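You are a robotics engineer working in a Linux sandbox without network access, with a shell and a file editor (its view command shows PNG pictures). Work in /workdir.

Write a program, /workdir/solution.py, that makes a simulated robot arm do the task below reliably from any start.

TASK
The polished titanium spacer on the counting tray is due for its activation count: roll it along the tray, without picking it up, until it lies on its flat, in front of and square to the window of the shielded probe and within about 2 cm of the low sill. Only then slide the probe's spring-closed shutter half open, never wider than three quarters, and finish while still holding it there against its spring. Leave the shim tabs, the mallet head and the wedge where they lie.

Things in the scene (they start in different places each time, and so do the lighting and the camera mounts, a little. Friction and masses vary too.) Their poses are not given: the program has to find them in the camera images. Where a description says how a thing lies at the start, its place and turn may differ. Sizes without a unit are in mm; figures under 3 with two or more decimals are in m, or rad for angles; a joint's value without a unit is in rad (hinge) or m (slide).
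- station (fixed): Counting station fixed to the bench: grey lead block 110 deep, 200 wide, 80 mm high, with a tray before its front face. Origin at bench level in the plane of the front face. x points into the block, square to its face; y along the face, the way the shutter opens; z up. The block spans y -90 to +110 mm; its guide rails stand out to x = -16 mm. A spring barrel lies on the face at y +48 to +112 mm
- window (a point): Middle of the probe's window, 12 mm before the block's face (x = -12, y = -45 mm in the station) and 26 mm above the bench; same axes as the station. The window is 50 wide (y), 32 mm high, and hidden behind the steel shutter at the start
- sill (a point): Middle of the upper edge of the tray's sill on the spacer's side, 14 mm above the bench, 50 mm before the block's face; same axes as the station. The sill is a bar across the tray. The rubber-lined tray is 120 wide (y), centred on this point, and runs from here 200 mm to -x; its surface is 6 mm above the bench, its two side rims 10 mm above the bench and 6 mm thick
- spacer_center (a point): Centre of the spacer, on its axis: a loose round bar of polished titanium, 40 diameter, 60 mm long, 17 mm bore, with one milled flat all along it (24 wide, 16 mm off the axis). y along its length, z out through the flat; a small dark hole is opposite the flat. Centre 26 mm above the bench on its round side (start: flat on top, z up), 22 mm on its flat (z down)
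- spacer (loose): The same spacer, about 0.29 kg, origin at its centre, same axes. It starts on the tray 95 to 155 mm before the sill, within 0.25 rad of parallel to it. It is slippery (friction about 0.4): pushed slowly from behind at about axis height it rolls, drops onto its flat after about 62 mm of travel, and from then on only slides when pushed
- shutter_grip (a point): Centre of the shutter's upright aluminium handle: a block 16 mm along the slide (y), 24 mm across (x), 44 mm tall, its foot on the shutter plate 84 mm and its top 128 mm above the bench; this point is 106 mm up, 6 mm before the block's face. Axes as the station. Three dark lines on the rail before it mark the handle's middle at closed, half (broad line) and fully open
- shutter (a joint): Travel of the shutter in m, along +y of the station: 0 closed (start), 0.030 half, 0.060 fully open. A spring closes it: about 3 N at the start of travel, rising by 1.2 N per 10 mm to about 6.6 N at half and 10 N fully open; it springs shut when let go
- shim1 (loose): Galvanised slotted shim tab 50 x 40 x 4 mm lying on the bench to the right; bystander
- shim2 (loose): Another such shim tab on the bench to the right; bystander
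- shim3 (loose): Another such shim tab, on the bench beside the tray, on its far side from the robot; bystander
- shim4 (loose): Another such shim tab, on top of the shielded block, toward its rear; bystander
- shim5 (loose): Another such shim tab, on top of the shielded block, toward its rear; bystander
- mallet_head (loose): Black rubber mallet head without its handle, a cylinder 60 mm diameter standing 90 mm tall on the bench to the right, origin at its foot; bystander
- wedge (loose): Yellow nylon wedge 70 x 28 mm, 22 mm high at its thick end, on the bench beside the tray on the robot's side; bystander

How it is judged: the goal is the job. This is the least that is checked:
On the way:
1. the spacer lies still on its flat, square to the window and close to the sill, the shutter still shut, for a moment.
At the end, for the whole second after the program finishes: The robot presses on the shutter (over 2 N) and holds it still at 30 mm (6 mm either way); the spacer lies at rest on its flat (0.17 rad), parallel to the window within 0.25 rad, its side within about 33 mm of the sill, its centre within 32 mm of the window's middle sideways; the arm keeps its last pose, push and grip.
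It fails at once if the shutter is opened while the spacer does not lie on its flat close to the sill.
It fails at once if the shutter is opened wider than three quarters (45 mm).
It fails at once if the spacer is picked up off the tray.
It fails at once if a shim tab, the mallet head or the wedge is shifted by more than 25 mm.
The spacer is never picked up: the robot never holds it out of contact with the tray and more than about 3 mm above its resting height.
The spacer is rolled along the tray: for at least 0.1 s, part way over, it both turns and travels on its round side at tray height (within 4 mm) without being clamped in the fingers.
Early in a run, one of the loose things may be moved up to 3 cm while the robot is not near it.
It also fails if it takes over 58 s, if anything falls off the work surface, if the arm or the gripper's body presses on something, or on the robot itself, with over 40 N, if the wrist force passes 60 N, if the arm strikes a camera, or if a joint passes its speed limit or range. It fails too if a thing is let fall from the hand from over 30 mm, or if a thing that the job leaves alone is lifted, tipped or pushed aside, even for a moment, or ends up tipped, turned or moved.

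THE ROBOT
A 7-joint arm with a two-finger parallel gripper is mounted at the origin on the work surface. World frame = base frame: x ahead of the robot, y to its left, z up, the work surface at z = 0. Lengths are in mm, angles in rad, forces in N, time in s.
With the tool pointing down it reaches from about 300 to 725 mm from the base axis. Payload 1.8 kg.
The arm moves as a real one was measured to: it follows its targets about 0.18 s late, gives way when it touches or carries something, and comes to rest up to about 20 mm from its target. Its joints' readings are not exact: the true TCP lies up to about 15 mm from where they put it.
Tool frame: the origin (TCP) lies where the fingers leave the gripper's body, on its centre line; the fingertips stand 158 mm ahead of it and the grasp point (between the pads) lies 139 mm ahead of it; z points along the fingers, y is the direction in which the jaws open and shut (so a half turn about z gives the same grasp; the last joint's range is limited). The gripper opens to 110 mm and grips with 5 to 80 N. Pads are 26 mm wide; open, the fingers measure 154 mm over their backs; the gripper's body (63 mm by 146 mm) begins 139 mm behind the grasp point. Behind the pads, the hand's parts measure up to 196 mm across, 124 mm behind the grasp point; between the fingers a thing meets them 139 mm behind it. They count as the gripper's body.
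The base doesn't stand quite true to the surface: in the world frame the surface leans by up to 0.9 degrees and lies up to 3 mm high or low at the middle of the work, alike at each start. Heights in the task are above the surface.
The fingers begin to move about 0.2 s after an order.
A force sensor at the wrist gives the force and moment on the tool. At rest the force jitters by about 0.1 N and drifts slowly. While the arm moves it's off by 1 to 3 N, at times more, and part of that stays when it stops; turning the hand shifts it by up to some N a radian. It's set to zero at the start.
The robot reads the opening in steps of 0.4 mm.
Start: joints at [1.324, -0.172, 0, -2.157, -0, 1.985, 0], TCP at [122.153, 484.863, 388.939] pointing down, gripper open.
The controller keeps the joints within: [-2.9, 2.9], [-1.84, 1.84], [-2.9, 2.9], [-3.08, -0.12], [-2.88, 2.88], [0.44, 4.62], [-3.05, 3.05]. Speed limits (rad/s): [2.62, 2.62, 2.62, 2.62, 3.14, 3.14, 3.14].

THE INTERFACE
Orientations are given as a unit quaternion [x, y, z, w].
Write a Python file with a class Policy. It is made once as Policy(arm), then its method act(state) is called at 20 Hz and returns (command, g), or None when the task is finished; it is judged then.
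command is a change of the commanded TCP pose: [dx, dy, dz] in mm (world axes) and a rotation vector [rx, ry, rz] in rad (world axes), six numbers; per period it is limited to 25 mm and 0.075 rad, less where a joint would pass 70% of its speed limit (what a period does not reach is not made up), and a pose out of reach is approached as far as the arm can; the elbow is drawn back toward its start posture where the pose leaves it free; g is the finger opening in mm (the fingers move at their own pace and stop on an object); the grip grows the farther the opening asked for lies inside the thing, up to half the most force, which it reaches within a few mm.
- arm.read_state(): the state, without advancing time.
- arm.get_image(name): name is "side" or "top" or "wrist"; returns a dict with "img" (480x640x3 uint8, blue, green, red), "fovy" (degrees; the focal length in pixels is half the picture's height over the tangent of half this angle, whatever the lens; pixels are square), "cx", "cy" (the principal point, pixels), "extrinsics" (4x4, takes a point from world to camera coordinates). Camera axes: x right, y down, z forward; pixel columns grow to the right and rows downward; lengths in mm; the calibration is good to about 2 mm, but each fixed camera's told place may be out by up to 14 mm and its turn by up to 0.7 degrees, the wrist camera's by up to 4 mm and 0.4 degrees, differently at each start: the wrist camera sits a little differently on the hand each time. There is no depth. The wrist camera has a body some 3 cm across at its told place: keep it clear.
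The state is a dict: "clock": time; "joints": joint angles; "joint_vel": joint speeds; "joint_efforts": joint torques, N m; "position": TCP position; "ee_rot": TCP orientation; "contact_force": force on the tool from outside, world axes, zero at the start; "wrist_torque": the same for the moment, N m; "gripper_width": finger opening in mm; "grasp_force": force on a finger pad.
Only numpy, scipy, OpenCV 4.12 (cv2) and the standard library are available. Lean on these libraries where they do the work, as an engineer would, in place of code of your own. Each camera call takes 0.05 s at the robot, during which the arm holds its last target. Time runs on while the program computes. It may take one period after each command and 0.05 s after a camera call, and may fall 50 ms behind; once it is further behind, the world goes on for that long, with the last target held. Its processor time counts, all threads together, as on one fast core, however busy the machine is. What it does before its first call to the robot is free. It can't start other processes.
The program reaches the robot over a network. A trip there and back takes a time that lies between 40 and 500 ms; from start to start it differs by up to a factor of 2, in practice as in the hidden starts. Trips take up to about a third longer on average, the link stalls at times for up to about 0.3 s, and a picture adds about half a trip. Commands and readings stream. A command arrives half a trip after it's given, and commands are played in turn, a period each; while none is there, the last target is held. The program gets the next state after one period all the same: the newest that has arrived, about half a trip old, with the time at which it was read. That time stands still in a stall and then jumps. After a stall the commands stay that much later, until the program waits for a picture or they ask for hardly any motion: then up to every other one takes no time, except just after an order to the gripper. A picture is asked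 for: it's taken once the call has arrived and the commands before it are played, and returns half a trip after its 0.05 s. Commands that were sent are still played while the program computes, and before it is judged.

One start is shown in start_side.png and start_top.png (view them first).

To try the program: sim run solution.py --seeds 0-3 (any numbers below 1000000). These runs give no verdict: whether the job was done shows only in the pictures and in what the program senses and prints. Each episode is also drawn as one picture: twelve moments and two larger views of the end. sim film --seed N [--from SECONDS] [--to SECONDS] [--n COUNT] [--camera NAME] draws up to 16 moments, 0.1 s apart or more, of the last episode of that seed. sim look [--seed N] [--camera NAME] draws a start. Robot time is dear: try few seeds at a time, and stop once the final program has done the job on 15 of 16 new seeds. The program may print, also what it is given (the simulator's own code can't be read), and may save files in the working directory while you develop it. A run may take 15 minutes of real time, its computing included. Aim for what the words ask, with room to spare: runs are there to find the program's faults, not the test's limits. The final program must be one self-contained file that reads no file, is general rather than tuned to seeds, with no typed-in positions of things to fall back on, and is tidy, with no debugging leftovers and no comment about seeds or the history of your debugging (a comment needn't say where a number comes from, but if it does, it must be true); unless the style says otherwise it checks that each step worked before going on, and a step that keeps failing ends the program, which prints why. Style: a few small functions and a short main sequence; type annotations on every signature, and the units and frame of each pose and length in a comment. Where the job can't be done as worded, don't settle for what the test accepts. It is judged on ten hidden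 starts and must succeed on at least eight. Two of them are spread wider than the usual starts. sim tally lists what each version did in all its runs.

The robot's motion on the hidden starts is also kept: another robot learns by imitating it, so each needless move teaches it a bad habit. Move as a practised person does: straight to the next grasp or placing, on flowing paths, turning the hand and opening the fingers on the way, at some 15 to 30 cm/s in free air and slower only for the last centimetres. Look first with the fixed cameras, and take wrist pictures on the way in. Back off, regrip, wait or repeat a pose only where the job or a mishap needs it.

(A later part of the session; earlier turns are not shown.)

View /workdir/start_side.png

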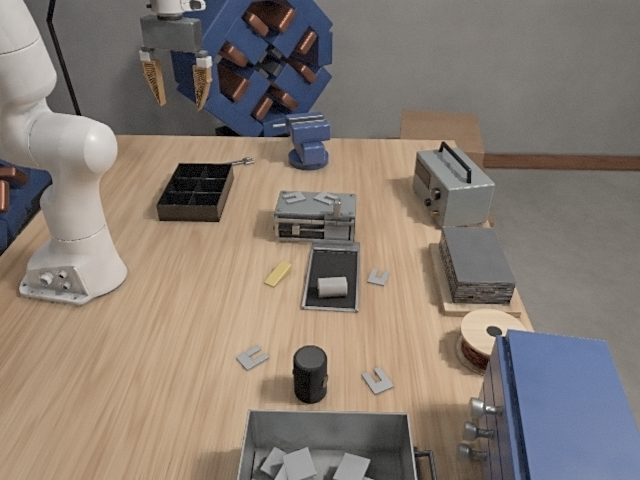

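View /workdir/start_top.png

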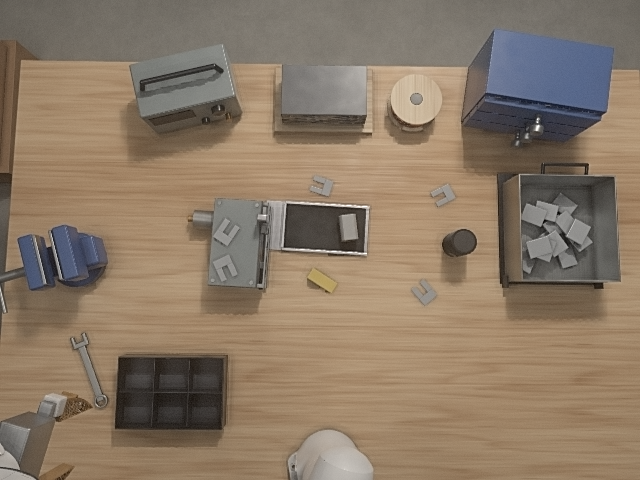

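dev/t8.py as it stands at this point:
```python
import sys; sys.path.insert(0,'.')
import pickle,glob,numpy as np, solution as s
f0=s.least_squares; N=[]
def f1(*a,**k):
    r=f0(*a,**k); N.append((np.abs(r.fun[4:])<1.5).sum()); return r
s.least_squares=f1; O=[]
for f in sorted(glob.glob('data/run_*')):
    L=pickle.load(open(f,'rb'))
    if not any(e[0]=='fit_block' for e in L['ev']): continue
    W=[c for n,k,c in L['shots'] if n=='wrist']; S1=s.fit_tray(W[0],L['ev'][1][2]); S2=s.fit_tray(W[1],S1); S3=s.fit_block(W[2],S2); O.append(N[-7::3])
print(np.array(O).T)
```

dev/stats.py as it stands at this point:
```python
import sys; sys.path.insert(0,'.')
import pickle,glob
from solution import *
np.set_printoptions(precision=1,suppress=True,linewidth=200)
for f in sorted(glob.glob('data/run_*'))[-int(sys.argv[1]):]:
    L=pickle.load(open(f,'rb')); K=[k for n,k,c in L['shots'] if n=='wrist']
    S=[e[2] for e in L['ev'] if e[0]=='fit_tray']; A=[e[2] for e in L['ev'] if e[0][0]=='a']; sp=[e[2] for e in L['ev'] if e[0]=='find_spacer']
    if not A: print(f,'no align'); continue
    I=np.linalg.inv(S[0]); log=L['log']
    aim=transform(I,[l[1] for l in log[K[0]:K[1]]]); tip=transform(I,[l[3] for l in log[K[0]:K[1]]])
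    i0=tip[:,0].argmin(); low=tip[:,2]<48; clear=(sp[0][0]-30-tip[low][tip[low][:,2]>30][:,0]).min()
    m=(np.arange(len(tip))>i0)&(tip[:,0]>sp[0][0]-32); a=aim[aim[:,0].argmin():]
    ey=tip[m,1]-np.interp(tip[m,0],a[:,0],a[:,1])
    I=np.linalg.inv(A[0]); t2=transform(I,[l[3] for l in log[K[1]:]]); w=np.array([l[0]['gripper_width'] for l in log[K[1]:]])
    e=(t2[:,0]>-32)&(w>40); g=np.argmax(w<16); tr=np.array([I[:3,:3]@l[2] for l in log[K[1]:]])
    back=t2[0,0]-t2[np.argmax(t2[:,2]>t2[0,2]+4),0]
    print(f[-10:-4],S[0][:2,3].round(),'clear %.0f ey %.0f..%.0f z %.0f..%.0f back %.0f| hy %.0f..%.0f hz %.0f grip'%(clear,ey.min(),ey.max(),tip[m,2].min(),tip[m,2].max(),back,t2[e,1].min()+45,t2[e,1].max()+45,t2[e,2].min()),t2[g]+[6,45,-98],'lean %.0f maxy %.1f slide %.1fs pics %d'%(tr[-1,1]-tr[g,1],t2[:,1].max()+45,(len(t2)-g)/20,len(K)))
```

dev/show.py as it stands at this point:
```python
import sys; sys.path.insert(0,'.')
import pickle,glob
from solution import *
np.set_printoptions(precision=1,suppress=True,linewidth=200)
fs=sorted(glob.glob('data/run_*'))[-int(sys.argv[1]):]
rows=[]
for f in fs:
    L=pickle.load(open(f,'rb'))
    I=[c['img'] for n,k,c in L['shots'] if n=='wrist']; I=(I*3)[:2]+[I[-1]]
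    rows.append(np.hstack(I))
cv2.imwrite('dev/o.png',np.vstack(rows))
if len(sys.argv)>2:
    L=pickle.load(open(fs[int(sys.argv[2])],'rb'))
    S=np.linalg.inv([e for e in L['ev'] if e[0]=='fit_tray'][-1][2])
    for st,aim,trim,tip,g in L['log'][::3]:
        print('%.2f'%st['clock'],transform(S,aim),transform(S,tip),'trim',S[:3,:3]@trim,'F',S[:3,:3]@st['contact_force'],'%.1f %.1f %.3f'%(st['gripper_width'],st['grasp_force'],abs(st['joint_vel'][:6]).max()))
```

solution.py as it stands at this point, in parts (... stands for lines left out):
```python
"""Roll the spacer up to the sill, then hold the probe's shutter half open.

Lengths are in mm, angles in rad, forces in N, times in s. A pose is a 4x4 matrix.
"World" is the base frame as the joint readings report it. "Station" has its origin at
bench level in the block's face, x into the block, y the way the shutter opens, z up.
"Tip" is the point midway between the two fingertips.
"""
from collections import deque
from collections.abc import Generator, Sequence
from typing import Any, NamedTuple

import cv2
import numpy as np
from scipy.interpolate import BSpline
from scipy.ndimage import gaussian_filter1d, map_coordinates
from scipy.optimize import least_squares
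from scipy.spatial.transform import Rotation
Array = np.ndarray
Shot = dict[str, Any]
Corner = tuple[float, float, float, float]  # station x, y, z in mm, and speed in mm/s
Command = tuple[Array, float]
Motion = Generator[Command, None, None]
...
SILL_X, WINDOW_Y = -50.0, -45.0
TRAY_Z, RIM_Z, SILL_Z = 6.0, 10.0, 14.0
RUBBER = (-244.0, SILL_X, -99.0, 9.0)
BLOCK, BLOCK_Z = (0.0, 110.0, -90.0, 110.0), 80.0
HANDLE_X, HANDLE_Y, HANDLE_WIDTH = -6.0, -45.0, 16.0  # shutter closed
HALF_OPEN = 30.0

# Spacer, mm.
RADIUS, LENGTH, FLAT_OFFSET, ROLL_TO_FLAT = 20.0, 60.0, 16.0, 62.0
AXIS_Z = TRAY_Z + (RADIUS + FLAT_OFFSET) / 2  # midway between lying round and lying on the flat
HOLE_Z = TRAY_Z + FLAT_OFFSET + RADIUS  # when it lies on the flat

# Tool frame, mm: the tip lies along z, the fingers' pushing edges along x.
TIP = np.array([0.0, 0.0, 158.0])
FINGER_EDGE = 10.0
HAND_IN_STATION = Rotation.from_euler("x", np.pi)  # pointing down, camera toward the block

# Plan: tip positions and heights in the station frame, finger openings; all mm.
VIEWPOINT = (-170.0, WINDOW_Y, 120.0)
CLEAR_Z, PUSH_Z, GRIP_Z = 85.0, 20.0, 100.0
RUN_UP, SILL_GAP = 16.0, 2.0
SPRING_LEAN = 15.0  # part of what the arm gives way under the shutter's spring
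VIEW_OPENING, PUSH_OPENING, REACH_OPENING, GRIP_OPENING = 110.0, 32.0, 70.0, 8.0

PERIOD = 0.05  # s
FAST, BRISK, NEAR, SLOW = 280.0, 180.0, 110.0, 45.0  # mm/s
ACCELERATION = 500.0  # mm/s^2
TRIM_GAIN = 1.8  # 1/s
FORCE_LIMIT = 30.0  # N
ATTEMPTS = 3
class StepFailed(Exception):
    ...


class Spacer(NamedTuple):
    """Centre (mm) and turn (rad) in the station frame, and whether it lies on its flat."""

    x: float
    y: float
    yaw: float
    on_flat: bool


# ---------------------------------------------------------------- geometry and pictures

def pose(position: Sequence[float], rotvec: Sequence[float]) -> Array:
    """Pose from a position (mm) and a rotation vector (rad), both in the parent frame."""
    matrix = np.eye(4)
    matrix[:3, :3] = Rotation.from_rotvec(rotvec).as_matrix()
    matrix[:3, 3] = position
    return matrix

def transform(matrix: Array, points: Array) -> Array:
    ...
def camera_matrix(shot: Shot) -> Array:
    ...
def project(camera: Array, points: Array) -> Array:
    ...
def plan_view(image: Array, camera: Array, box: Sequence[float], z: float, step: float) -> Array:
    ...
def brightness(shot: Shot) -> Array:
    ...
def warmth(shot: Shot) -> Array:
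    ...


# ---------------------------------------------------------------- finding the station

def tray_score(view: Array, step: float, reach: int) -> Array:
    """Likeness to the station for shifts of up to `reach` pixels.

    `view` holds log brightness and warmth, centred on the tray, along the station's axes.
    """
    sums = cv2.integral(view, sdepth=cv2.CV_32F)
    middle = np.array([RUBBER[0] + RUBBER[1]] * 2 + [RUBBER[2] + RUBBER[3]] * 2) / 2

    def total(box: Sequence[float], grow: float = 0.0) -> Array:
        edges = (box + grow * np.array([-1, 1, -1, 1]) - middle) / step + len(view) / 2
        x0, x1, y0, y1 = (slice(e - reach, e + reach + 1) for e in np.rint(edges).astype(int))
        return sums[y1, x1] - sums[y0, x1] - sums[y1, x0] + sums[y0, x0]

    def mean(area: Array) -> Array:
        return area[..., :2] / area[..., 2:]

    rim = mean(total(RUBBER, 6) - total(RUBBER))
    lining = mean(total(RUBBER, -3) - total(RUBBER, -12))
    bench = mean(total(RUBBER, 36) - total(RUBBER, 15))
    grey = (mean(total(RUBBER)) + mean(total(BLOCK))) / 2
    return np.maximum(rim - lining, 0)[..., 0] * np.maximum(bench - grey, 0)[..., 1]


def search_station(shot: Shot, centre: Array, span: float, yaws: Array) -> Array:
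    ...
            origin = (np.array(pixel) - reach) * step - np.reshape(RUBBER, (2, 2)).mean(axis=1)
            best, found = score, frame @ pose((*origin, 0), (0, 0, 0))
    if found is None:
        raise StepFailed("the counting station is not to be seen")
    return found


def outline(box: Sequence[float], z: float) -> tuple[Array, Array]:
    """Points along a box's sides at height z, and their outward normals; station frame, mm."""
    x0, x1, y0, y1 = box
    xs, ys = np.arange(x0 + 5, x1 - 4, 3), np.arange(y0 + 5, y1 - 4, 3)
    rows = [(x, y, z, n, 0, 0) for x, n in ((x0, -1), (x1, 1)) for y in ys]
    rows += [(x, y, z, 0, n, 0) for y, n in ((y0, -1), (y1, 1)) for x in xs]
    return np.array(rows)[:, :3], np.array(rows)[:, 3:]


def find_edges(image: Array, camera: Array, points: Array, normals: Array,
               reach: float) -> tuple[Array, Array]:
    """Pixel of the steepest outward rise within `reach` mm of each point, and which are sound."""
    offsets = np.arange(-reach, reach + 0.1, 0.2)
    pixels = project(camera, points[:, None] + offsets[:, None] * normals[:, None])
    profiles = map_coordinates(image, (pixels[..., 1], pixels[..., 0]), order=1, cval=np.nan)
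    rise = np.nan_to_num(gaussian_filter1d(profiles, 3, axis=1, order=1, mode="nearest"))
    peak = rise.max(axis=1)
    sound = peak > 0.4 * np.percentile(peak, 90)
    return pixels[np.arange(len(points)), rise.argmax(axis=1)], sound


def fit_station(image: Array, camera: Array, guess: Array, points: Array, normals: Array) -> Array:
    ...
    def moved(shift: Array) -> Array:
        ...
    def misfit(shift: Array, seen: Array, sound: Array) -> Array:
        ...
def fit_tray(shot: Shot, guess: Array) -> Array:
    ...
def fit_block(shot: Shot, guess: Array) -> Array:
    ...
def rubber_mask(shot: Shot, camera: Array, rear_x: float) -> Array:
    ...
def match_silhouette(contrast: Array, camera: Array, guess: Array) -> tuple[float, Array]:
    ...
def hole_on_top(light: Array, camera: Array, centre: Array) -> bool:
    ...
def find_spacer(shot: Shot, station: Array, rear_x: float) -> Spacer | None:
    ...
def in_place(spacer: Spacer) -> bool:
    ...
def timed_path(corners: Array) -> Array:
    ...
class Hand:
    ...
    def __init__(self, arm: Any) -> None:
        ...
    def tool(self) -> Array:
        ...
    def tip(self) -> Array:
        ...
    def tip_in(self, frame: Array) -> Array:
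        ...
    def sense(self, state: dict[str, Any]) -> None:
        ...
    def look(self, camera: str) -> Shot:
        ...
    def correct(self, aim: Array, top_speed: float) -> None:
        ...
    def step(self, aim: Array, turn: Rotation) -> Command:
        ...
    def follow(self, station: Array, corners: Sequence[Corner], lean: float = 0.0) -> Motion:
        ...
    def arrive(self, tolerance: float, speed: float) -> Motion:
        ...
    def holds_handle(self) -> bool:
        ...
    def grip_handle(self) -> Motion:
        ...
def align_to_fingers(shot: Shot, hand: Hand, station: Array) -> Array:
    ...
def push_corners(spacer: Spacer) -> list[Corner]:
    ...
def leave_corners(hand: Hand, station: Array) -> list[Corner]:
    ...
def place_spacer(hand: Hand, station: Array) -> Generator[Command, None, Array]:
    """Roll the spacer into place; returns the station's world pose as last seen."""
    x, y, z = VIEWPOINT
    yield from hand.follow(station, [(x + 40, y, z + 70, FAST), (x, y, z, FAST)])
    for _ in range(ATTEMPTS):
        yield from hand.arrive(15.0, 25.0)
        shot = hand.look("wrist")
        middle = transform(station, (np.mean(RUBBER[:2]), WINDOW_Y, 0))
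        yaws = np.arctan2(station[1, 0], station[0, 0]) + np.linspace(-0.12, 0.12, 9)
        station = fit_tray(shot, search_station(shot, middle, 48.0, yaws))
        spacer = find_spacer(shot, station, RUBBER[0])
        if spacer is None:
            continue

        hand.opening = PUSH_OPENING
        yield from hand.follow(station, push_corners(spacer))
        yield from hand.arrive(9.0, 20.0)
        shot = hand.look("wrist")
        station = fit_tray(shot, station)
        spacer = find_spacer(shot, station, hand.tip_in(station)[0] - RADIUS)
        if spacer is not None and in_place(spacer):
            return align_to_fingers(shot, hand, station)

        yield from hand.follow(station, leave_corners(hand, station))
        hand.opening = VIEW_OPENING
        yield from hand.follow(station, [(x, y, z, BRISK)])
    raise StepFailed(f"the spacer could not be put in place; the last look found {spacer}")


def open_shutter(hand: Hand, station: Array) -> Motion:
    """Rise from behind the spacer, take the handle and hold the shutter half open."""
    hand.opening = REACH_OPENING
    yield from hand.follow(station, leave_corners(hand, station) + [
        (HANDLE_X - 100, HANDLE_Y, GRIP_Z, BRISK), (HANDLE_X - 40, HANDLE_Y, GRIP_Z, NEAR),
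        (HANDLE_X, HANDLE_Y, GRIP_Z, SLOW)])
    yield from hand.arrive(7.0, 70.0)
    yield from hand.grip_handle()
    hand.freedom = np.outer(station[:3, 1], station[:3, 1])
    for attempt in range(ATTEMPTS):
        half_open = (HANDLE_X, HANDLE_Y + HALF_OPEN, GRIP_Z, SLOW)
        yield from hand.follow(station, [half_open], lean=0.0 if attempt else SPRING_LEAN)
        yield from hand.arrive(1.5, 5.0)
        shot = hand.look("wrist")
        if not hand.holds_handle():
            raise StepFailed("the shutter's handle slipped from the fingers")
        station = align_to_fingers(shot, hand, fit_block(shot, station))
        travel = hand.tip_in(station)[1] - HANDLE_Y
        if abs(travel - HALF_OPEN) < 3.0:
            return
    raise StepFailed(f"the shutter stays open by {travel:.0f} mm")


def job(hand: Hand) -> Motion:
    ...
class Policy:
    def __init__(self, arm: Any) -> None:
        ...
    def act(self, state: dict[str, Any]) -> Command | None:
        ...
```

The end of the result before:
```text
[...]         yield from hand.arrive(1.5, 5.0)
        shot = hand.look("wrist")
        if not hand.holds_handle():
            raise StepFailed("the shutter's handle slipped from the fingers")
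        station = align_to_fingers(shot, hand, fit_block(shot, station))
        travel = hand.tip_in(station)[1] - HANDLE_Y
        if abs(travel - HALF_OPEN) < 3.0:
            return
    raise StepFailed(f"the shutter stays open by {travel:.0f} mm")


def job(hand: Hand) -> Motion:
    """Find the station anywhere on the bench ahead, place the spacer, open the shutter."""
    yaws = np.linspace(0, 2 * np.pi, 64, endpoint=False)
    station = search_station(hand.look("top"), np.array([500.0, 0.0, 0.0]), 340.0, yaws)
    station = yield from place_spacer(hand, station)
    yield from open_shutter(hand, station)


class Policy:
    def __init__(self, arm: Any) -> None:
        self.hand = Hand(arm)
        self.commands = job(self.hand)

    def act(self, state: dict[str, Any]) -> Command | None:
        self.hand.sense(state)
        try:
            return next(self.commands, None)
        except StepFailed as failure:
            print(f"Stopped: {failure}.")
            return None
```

```bash
cd /workdir; python3 - <<'E'
s=open('solution.py').read()
def R(a,b):
    global s
    assert a in s,a
    s=s.replace(a,b)
R("`view` holds log brightness and warmth, centred on the tray, along the station's axes.","`view` is a plan view along the station's axes, `step` mm a pixel, whose channels are\n    log brightness, warmth and ones (to count area).")
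R("sound = peak > 0.4 *","sound = peak > 0.3 *")
R('''        middle = transform(station, (np.mean(RUBBER[:2]), WINDOW_Y, 0))
        yaws = np.arctan2(station[1, 0], station[0, 0]) + np.linspace(-0.12, 0.12, 9)
        station = fit_tray(shot, search_station(shot, middle, 48.0, yaws))
''','''        station = fit_tray(shot, search_near(shot, station))
''')
R('''def outline(''','''def search_near(shot: Shot, guess: Array) -> Array:
    """Rough world pose of the station, near a world pose that came from another camera."""
    middle = transform(guess, (np.mean(RUBBER[:2]), WINDOW_Y, 0))
    yaws = np.arctan2(guess[1, 0], guess[0, 0]) + np.linspace(-0.12, 0.12, 9)
    return search_station(shot, middle, 52.0, yaws)


def outline(''')
R('''    yaw: float
    on_flat: bool
''','''    yaw: float
    on_flat: bool

    def __str__(self) -> str:
        return (f"{'on' if self.on_flat else 'not on'} its flat, {SILL_X - self.x - RADIUS:.0f} mm from the "
                f"sill, {self.y - WINDOW_Y:.0f} mm off the window's middle, turned {self.yaw:.2f} rad")
''')
R('''in_place(spacer):
            return align''','''in_place(spacer):
            print(f"Spacer placed: {spacer}.")
            return align''')
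R('''the last look found {spacer}")''','''at the last look it was {spacer or 'unseen'}")''')
R('''< 3.0:
            return
''','''< 3.0:
            print(f"Shutter held open by {travel:.1f} mm.")
            return
''')
R("Spacer, mm.\n","Spacer: sizes, and heights above the bench, mm.\n")
R('''"Tip" is the point midway between the two fingertips.''','''"Tip" is the point midway between the two fingertips. An argument named `station` is the
station's pose in the world; one named `camera` is a 3x4 matrix from mm to pixels.

The top camera finds the station. Three wrist pictures then locate the tray and the spacer,
check the spacer after the push, and check the shutter's travel.''')
open('solution.py','w').write(s)
E
python3 dev/t8.py; awk 'length>110' solution.py; sim run solution.py --seeds 100-107 | grep -v printed
```

```text
[[190 190 190 190 190 190 190 190 190 190 190 190 190 190 190 190 190 190
  190 190 190 190 157 190 190 190 190]
 [ 81  81  71  80  71  79  70  49  77  72  77  81  76  75  79  79  79  79
   75  77  74  79  81  79  74  73  81]
 [122 123 124 123 124 123 121 123 123 123 124 123 124 123 124 124 124 123
  124 124 124 123 124 123 124 124 124]]
seed 100: ran (12.41 s, 0.24 s of it while the program computed)
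  peaks (forces smoothed over 0.04 s; joint_speed as a share of its limit): {'wrist_N': 7.05, 'joint_speed': 0.19}
    Spacer placed: on its flat, 9 mm from the sill, 13 mm off the window's middle, turned 0.04 rad.
    Shutter held open by 29.4 mm.
seed 101: ran (17.62 s, 0.29 s of it while the program computed)
  peaks (forces smoothed over 0.04 s; joint_speed as a share of its limit): {'wrist_N': 8.3, 'joint_speed': 0.28}
    Spacer placed: on its flat, 10 mm from the sill, 2 mm off the window's middle, turned 0.04 rad.
    Shutter held open by 31.1 mm.
seed 102: ran (13.92 s, 0.24 s of it while the program computed)
  peaks (forces smoothed over 0.04 s; joint_speed as a share of its limit): {'wrist_N': 7.2, 'joint_speed': 0.25}
    Spacer placed: on its flat, 6 mm from the sill, 3 mm off the window's middle, turned 0.00 rad.
    Shutter held open by 28.9 mm.
seed 103: ran (13.01 s, 0.33 s of it while the program computed)
  peaks (forces smoothed over 0.04 s; joint_speed as a share of its limit): {'wrist_N': 7.06, 'joint_speed': 0.28}
    Spacer placed: on its flat, 13 mm from the sill, -3 mm off the window's middle, turned 0.00 rad.
    Shutter held open by 28.2 mm.
seed 104: ran (14.07 s, 0.32 s of it while the program computed)
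  peaks (forces smoothed over 0.04 s; joint_speed as a share of its limit): {'wrist_N': 7.35, 'joint_speed': 0.21}
    Spacer placed: on its flat, 10 mm from the sill, -0 mm off the window's middle, turned 0.04 rad.
    Shutter held open by 30.6 mm.
seed 105: ran (15.12 s, 0.33 s of it while the program computed)
  peaks (forces smoothed over 0.04 s; joint_speed as a share of its limit): {'wrist_N': 7.4, 'joint_speed': 0.25}
    Spacer placed: on its flat, 9 mm from the sill, -1 mm off the window's middle, turned 0.00 rad.
    Shutter held open by 31.2 mm.
seed 106: ran (13.44 s, 0.33 s of it while the program computed)
  peaks (forces smoothed over 0.04 s; joint_speed as a share of its limit): {'wrist_N': 7.38, 'joint_speed': 0.26}
    Spacer placed: on its flat, 7 mm from the sill, -15 mm off the window's middle, turned 0.00 rad.
    Shutter held open by 28.9 mm.
seed 107: ran (13.84 s, 0.25 s of it while the program computed)
  peaks (forces smoothed over 0.04 s; joint_speed as a share of its limit): {'wrist_N': 7.11, 'joint_speed': 0.28}
    Spacer placed: on its flat, 11 mm from the sill, -0 mm off the window's middle, turned 0.00 rad.
    Shutter held open by 29.4 mm.
seed 100 drawn, picture: /workdir/pics/film_55_100.png
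seed 101 drawn, picture: /workdir/pics/film_55_101.png
seed 102 drawn, picture: /workdir/pics/film_55_102.png
seed 103 drawn, picture: /workdir/pics/film_55_103.png
seed 104 drawn, picture: /workdir/pics/film_55_104.png
seed 105 drawn, picture: /workdir/pics/film_55_105.png
seed 106 drawn, picture: /workdir/pics/film_55_106.png
seed 107 drawn, picture: /workdir/pics/film_55_107.png
8 run
```

```bash
cd /workdir; sim film --seed 101 --from 8 --to 17 --n 16 --camera wrist; sim film --seed 106 --from 4.5 --to 9.5 --n 16 --camera wrist
cat > dev/t9.py <<'E'
import sys; sys.path.insert(0,'.')
import pickle,glob,numpy as np,cv2, solution as s
Ls=[pickle.load(open(f,'rb')) for f in sorted(glob.glob('data/run_*'))]
Ls=[L for L in Ls if any(e[0]=='fit_block' for e in L['ev'])]; O=[]
for L,i in((Ls[7],1),(Ls[22],0)):
    W=[c for n,k,c in L['shots'] if n=='wrist']; S=s.fit_tray(W[0],L['ev'][1][2]); S=s.fit_tray(W[i],S); c=W[i]
    p,n=s.outline(s.RUBBER,10.); p[n[:,0]>0,2]=14; C=s.camera_matrix(c)@S; seen,ok=s.find_edges(s.brightness(c),C,p,n,3.); im=cv2.resize(c['img'],None,fx=2,fy=2)
    for a,b,k in zip(s.project(C,p),seen,ok):
        cv2.circle(im,tuple(np.int32(a*2)),1,(0,255,0),-1)
        if k: cv2.circle(im,tuple(np.int32(b*2)),3,(0,0,255),1)
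    O.append(im[:800,350:1050])
cv2.imwrite('dev/o.png',np.hstack(O))
E
python3 dev/t9.py
```

View /workdir/dev/o.png

```text
picture: /workdir/pics/part_0_101.png
picture: /workdir/pics/part_1_106.png
```

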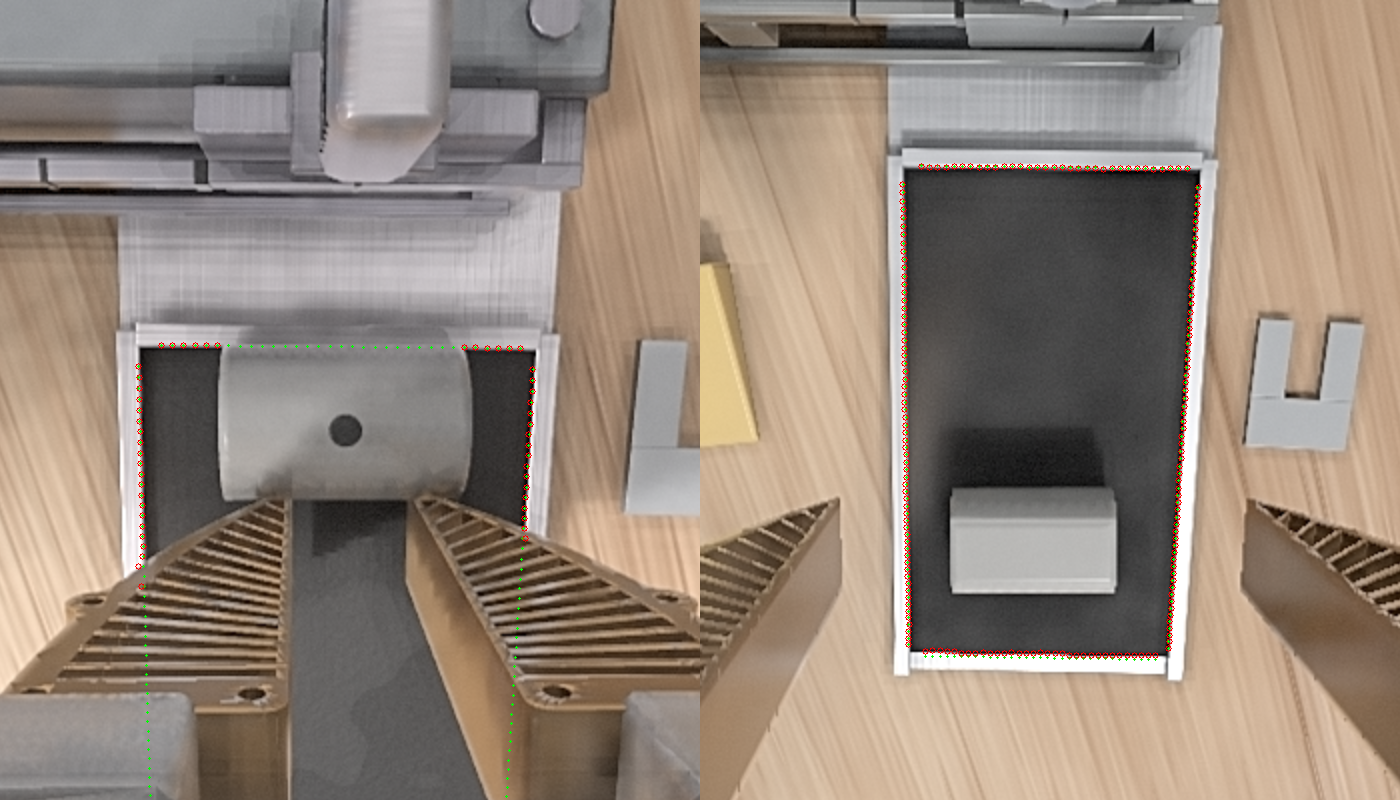

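View /workdir/pics/part_0_101.png

View /workdir/pics/part_1_106.png

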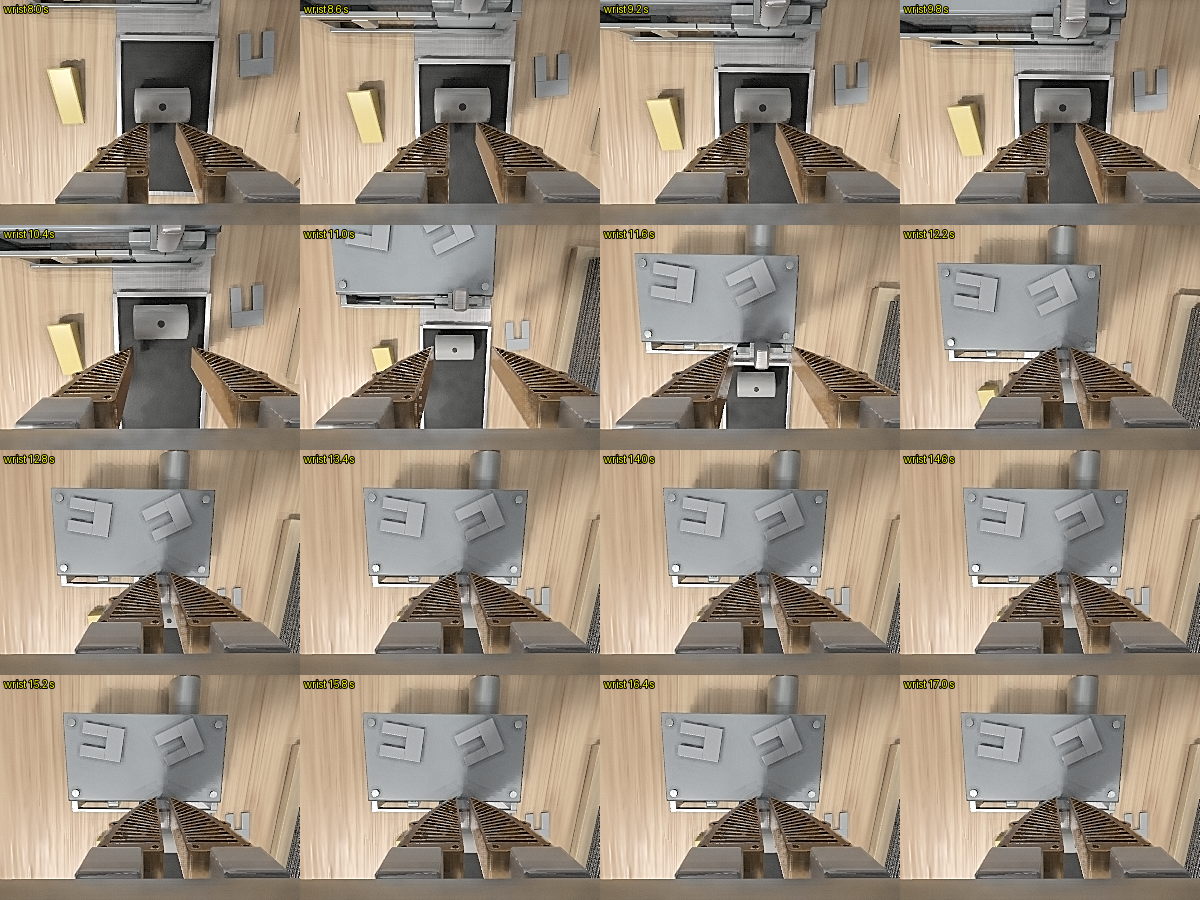

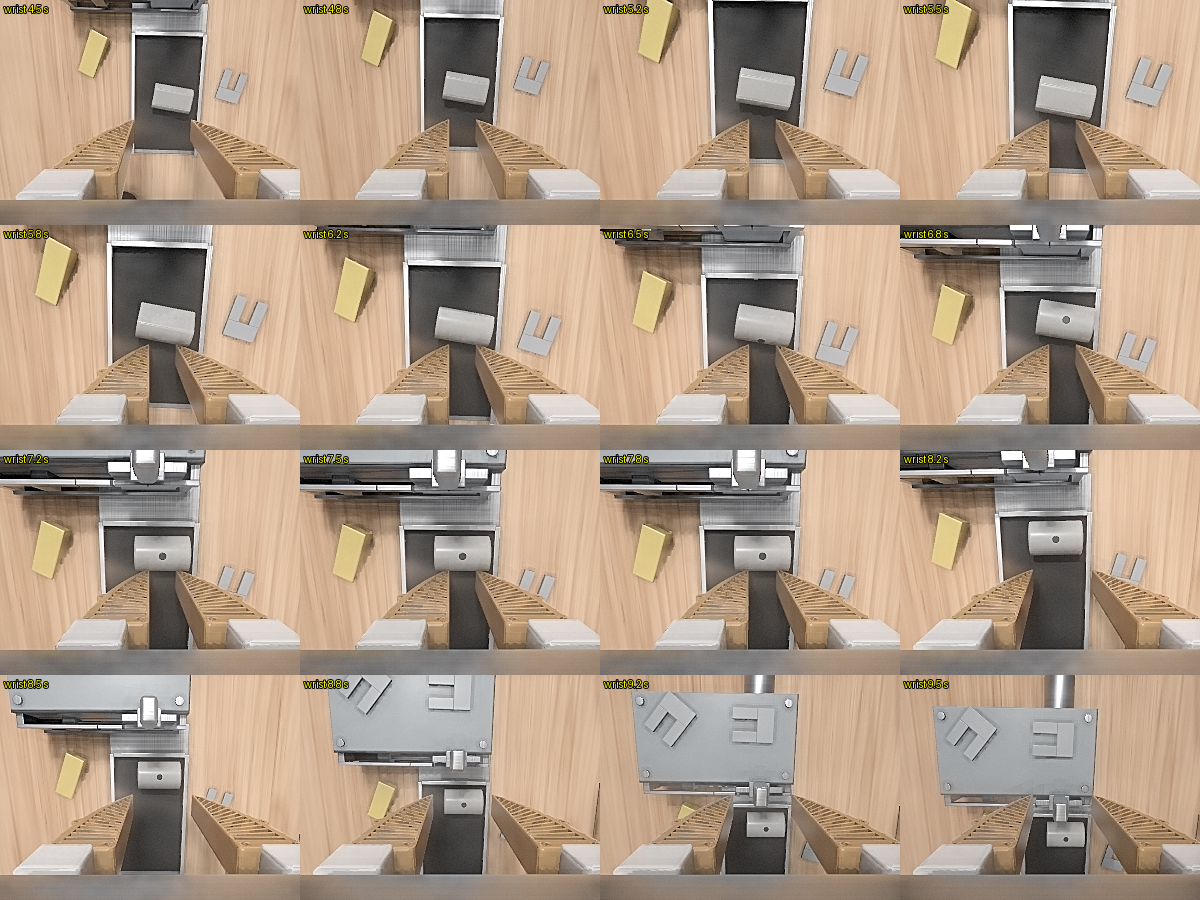

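```bash
cd /workdir; cat solution.py dev/tail.py > dev/dbg.py; sim run dev/dbg.py --seeds 101 | grep ran; python3 dev/stats.py 1; python3 dev/show.py 1 0 | tail -32
```

```text
seed 101: ran (17.76 s, 0.29 s of it while the program computed)
982286 [561.  29.] clear 15 ey -6..1 z 16..22 back 10| hy -5..-3 hz 98 grip [ 9.4 -2.9  0.2] lean 1 maxy 31.2 slide 4.0s pics 4
11.28 [-19.6 -43.9 100. ] [-32.3 -49.6 100. ] trim [6.1 2.3 3.9] F [-0.8  1.9  0.2] 69.9 0.0 0.114
11.43 [-10.7 -43.9 100. ] [-19.5 -48.7  98.7] trim [6.1 3.2 4.1] F [0.1 1.3 0.8] 69.9 0.0 0.086
11.57 [ -6.  -43.9 100. ] [ -9.5 -48.8  98.5] trim [5.9 4.5 4.5] F [0.1 1.4 0.6] 69.9 0.0 0.076
11.72 [ -6.  -43.9 100. ] [ -1.3 -48.5  98.2] trim [5.9 4.5 4.5] F [-0.6  1.4  0.8] 69.9 0.0 0.063
11.88 [ -6.  -43.9 100. ] [  3.1 -47.7  98. ] trim [5.9 4.5 4.5] F [0.1 1.2 0.2] 69.9 0.0 0.017
12.03 [ -6.  -43.9 100. ] [  3.4 -47.3  98.2] trim [5.9 4.5 4.5] F [0.1 1.  0.3] 28.0 0.0 0.006
12.18 [ -6.  -39.2 100. ] [  3.4 -46.2  98.2] trim [5.9 7.9 4.5] F [-0.5 -2.  -4.7] 14.0 39.9 0.002
12.32 [ -6.  -32.4 100. ] [  3.4 -46.2  98.1] trim [ 5.9 11.4  4.5] F [-0.5 -2.3 -2.1] 14.0 39.9 0.012
12.47 [ -6.  -25.7 100. ] [  3.3 -44.6  98.1] trim [ 5.9 14.6  4.5] F [ 0.5 -3.6 -1.5] 14.0 39.9 0.144
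12.62 [ -6.  -18.9 100. ] [  3.4 -38.3  98.2] trim [ 5.9 17.2  4.5] F [ 0.4 -4.6 -2.5] 14.0 39.9 0.231
12.78 [ -6.  -13.9 100. ] [  3.6 -30.2  98.2] trim [ 5.9 20.1  4.5] F [ 1.3 -5.  -2.2] 14.0 40.0 0.238
12.93 [ -6.  -13.9 100. ] [  3.7 -22.2  98.2] trim [ 5.9 21.   4.5] F [ 0.9 -5.8 -3.6] 14.0 40.0 0.222
13.07 [ -6.  -13.9 100. ] [  3.8 -15.7  98.3] trim [ 5.9 21.   4.5] F [ 0.9 -5.4 -4. ] 14.0 40.0 0.130
13.22 [ -6.  -13.9 100. ] [  3.9 -12.9  98.3] trim [ 5.9 20.8  4.5] F [ 1.  -6.6 -4. ] 14.0 40.0 0.030
13.51 [ -5.6 -15.7  96.3] [  3.9 -12.7  98.3] trim [ 5.9 20.4  4.5] F [ 1.  -6.5 -3.6] 14.0 40.0 0.002
13.66 [ -5.6 -15.9  95.9] [  3.9 -12.7  98.2] trim [ 5.9 19.6  4.5] F [ 0.8 -6.  -2.6] 14.0 40.0 0.002
13.81 [ -5.6 -15.9  95.9] [  3.9 -12.8  98.2] trim [ 5.9 18.7  4.5] F [ 0.7 -5.7 -2.5] 14.0 40.0 0.004
13.96 [ -5.6 -15.9  95.9] [  3.9 -12.8  98.2] trim [ 5.9 17.9  4.5] F [ 0.8 -5.8 -2.6] 14.0 40.0 0.009
14.11 [ -5.6 -15.9  95.9] [  3.9 -12.9  98.2] trim [ 5.9 17.1  4.5] F [ 0.6 -5.8 -2.6] 14.0 40.0 0.007
14.26 [ -5.6 -15.9  95.9] [  3.9 -12.9  98.3] trim [ 5.9 16.2  4.5] F [ 0.8 -5.7 -2.7] 14.0 40.0 0.006
14.41 [ -5.6 -15.9  95.9] [  3.9 -12.9  98.3] trim [ 5.9 15.4  4.5] F [ 0.7 -5.8 -2.8] 14.0 40.0 0.007
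14.56 [ -5.6 -15.9  95.9] [  3.9 -12.9  98.3] trim [ 5.9 14.6  4.5] F [ 0.7 -5.7 -2.8] 14.0 40.0 0.005
14.71 [ -5.6 -15.9  95.9] [  3.9 -13.   98.3] trim [ 5.9 13.8  4.5] F [ 0.6 -5.7 -3. ] 14.0 40.0 0.005
14.86 [ -5.6 -15.9  95.9] [  3.9 -13.   98.3] trim [ 5.9 13.   4.5] F [ 0.8 -5.7 -3.1] 14.0 40.0 0.005
15.01 [ -5.6 -15.9  95.9] [  3.9 -13.   98.3] trim [ 5.9 12.2  4.5] F [ 0.7 -5.7 -3. ] 14.0 40.0 0.005
15.16 [ -5.6 -15.9  95.9] [  3.9 -13.   98.3] trim [ 5.9 11.4  4.5] F [ 0.8 -5.7 -3.1] 14.0 40.0 0.004
15.31 [ -5.6 -15.9  95.9] [  3.9 -13.1  98.3] trim [ 5.9 10.7  4.5] F [ 0.8 -5.6 -3.2] 14.0 40.0 0.004
15.46 [ -5.6 -15.9  95.9] [  3.9 -13.1  98.3] trim [5.9 9.9 4.5] F [ 0.8 -5.6 -3.2] 14.0 40.0 0.005
15.61 [ -5.6 -15.9  95.9] [  3.9 -13.2  98.3] trim [5.9 9.2 4.5] F [ 0.9 -5.6 -2.9] 14.0 40.0 0.005
15.76 [ -5.6 -15.9  95.9] [  3.9 -13.3  98.3] trim [5.9 8.4 4.5] F [ 0.8 -5.4 -2.7] 14.0 40.0 0.004
15.90 [ -5.6 -15.9  95.9] [  3.9 -13.4  98.3] trim [5.9 7.8 4.5] F [ 0.8 -5.2 -2.7] 14.0 40.0 0.007
16.05 [ -5.6 -15.9  95.9] [  3.9 -13.9  98.3] trim [5.9 7.2 4.5] F [ 0.7 -5.3 -2.7] 14.0 40.0 0.013
```

```bash
cd /workdir; sed -i 's/SPRING_LEAN = 15.0/SPRING_LEAN = 12.0/; s/HALF_OPEN) < 3.0/HALF_OPEN) < 3.5/' solution.py; sim run solution.py --seeds 200-207 | grep -v -e printed -e drawn
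```

```text
seed 200: ran (14.11 s, 0.28 s of it while the program computed)
  peaks (forces smoothed over 0.04 s; joint_speed as a share of its limit): {'wrist_N': 7.27, 'joint_speed': 0.24}
    Spacer placed: on its flat, 7 mm from the sill, 1 mm off the window's middle, turned 0.00 rad.
    Shutter held open by 30.0 mm.
seed 201: ran (14.27 s, 0.28 s of it while the program computed)
  peaks (forces smoothed over 0.04 s; joint_speed as a share of its limit): {'wrist_N': 7.0, 'joint_speed': 0.26}
    Spacer placed: on its flat, 10 mm from the sill, 3 mm off the window's middle, turned 0.00 rad.
    Shutter held open by 28.3 mm.
seed 202: ran (14.01 s, 0.33 s of it while the program computed)
  peaks (forces smoothed over 0.04 s; joint_speed as a share of its limit): {'wrist_N': 7.9, 'joint_speed': 0.28}
    Spacer placed: on its flat, 14 mm from the sill, 1 mm off the window's middle, turned 0.00 rad.
    Shutter held open by 30.5 mm.
seed 203: ran (14.38 s, 0.23 s of it while the program computed)
  peaks (forces smoothed over 0.04 s; joint_speed as a share of its limit): {'wrist_N': 7.4, 'joint_speed': 0.21}
    Spacer placed: on its flat, 8 mm from the sill, 2 mm off the window's middle, turned 0.00 rad.
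    Shutter held open by 32.9 mm.
seed 204: ran (14.43 s, 0.42 s of it while the program computed)
  peaks (forces smoothed over 0.04 s; joint_speed as a share of its limit): {'wrist_N': 7.47, 'joint_speed': 0.21}
    Spacer placed: on its flat, 11 mm from the sill, -3 mm off the window's middle, turned 0.00 rad.
    Shutter held open by 30.5 mm.
seed 205: ran (14.42 s, 0.32 s of it while the program computed)
  peaks (forces smoothed over 0.04 s; joint_speed as a share of its limit): {'wrist_N': 7.01, 'joint_speed': 0.21}
    Spacer placed: on its flat, 9 mm from the sill, -4 mm off the window's middle, turned 0.00 rad.
    Shutter held open by 29.5 mm.
seed 206: ran (13.23 s, 0.42 s of it while the program computed)
  peaks (forces smoothed over 0.04 s; joint_speed as a share of its limit): {'wrist_N': 7.31, 'joint_speed': 0.23}
    Spacer placed: on its flat, 3 mm from the sill, 0 mm off the window's middle, turned 0.04 rad.
    Shutter held open by 29.2 mm.
seed 207: ran (12.79 s, 0.34 s of it while the program computed)
  peaks (forces smoothed over 0.04 s; joint_speed as a share of its limit): {'wrist_N': 8.05, 'joint_speed': 0.28}
    Spacer placed: on its flat, 3 mm from the sill, -1 mm off the window's middle, turned 0.00 rad.
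    Shutter held open by 29.6 mm.
8 run
```

```bash
cd /workdir; sim run solution.py --seeds 208-215 | grep -v -e printed -e drawn; sim tally | tail -8
python3 - <<'E'
import cv2,glob,numpy as np
fs=[sorted(glob.glob(f'pics/film_*_{s}.png'))[-1] for s in range(200,216)]
I=[cv2.imread(f) for f in fs]
T=[cv2.resize(i[-450:,:600],(480,360)) for i in I]
cv2.imwrite('dev/o.png',np.vstack([np.hstack(T[i:i+4]) for i in range(0,16,4)])); print(fs[3],fs[-1])
E
```

View /workdir/dev/o.png

```text
seed 208: ran (13.71 s, 0.35 s of it while the program computed)
  peaks (forces smoothed over 0.04 s; joint_speed as a share of its limit): {'wrist_N': 7.24, 'joint_speed': 0.24}
    Spacer placed: on its flat, 6 mm from the sill, 20 mm off the window's middle, turned 0.00 rad.
    Shutter held open by 29.4 mm.
seed 209: ran (14.39 s, 0.37 s of it while the program computed)
  peaks (forces smoothed over 0.04 s; joint_speed as a share of its limit): {'wrist_N': 7.24, 'joint_speed': 0.21}
    Spacer placed: on its flat, 8 mm from the sill, 0 mm off the window's middle, turned 0.00 rad.
    Shutter held open by 30.0 mm.
seed 210: ran (15.62 s, 0.28 s of it while the program computed)
  peaks (forces smoothed over 0.04 s; joint_speed as a share of its limit): {'wrist_N': 7.2, 'joint_speed': 0.28}
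    Spacer placed: on its flat, 12 mm from the sill, 2 mm off the window's middle, turned 0.00 rad.
    Shutter held open by 29.1 mm.
seed 211: ran (15.29 s, 0.38 s of it while the program computed)
  peaks (forces smoothed over 0.04 s; joint_speed as a share of its limit): {'wrist_N': 7.67, 'joint_speed': 0.28}
    Spacer placed: on its flat, 6 mm from the sill, 6 mm off the window's middle, turned 0.00 rad.
    Shutter held open by 30.5 mm.
seed 212: ran (13.94 s, 0.38 s of it while the program computed)
  peaks (forces smoothed over 0.04 s; joint_speed as a share of its limit): {'wrist_N': 8.16, 'joint_speed': 0.29}
    Spacer placed: on its flat, 12 mm from the sill, -1 mm off the window's middle, turned 0.00 rad.
    Shutter held open by 30.8 mm.
seed 213: ran (14.07 s, 0.41 s of it while the program computed)
  peaks (forces smoothed over 0.04 s; joint_speed as a share of its limit): {'wrist_N': 7.66, 'joint_speed': 0.23}
    Spacer placed: on its flat, 9 mm from the sill, -1 mm off the window's middle, turned 0.00 rad.
    Shutter held open by 28.9 mm.
seed 214: ran (22.31 s, 0.57 s of it while the program computed)
  peaks (forces smoothed over 0.04 s; joint_speed as a share of its limit): {'wrist_N': 8.47, 'joint_speed': 0.3}
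    Spacer placed: on its flat, 1 mm from the sill, 10 mm off the window's middle, turned -0.12 rad.
    Shutter held open by 29.4 mm.
seed 215: ran (13.82 s, 0.36 s of it while the program computed)
  peaks (forces smoothed over 0.04 s; joint_speed as a share of its limit): {'wrist_N': 7.63, 'joint_speed': 0.31}
    Spacer placed: on its flat, 9 mm from the sill, -3 mm off the window's middle, turned 0.00 rad.
    Shutter held open by 28.1 mm.
8 run
version 5, dev/dbg.py: 4 runs, on seeds 2-5; peak wrist force 9 N, highest fall 0 mm, largest shift of a thing to be left alone 0 mm
version 6, dev/touch.py: 3 runs, on seeds 1-3; peak wrist force 5 N, highest fall 0 mm, largest shift of a thing to be left alone 0 mm
version 7, dev/dbg.py: 8 runs, on seeds 4-11; peak wrist force 9 N, highest fall 0 mm, largest shift of a thing to be left alone 0 mm
version 8, dev/dbg.py: 8 runs, on seeds 4,8-9,12-16; peak wrist force 8 N, highest fall 0 mm, largest shift of a thing to be left alone 0 mm
version 9, dev/dbg.py: 8 runs, on seeds 14,17-23; peak wrist force 8 N, highest fall 0 mm, largest shift of a thing to be left alone 0 mm
version 10, solution.py: 8 runs, on seeds 100-107; peak wrist force 8 N, highest fall 0 mm, largest shift of a thing to be left alone 0 mm
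version 11, dev/dbg.py: 1 runs, on seeds 101; peak wrist force 8 N, highest fall 0 mm, largest shift of a thing to be left alone 0 mm
version 12, solution.py as it stands: 16 runs, on seeds 200-215; peak wrist force 8 N, highest fall 0 mm, largest shift of a thing to be left alone 0 mm
pics/film_64_203.png pics/film_72_215.png
```

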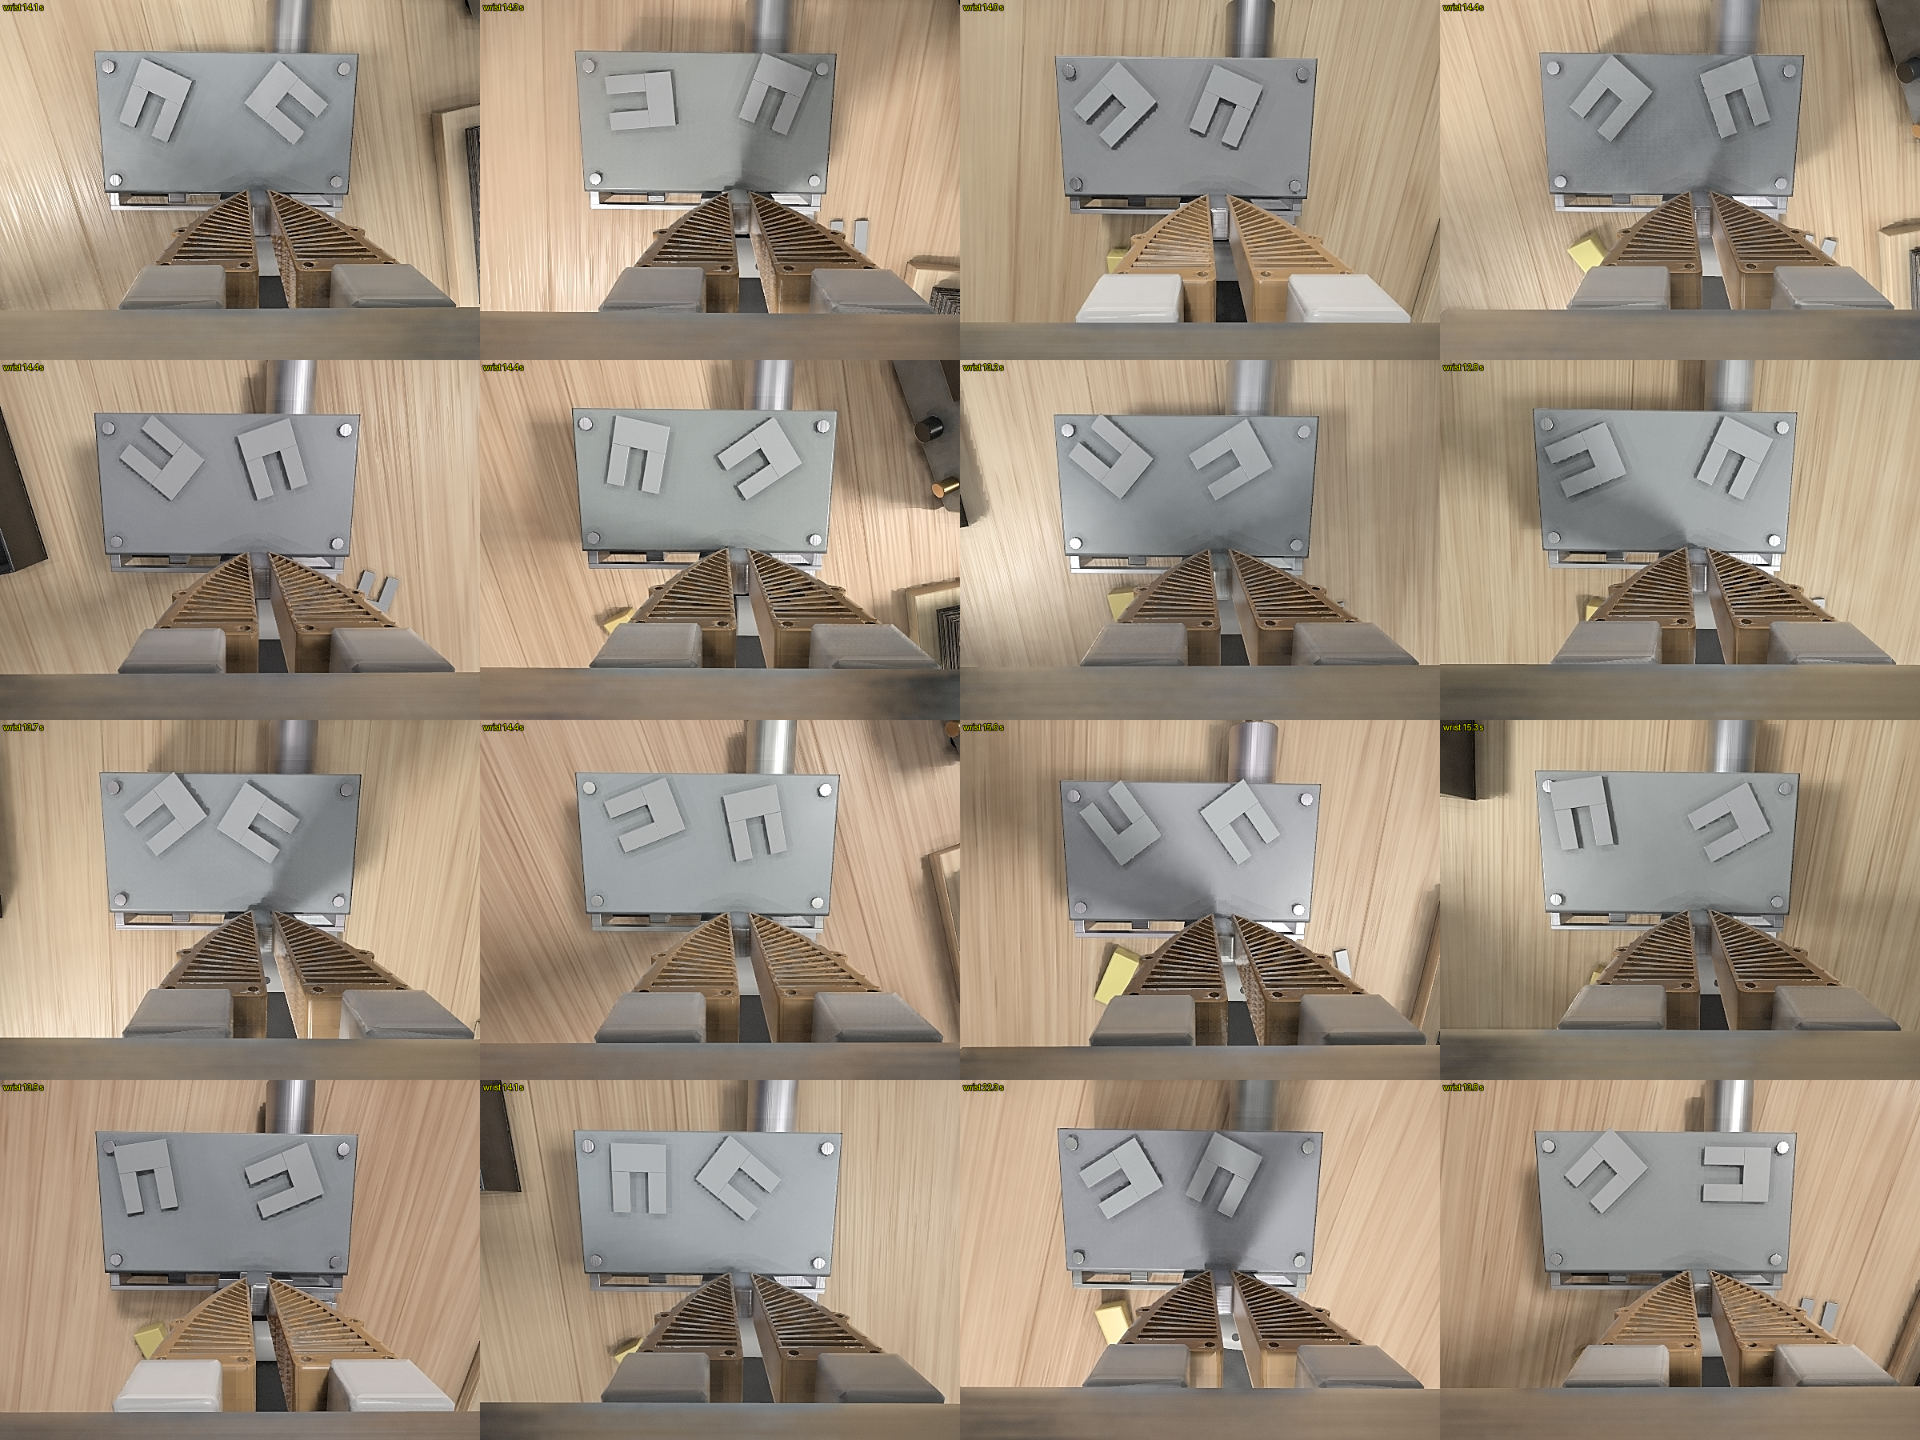

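```bash
cd /workdir; sim film --seed 214 --from 4 --to 19 --n 16 --camera wrist
```

View /workdir/pics/part_2_214.png

```text
picture: /workdir/pics/part_2_214.png
```

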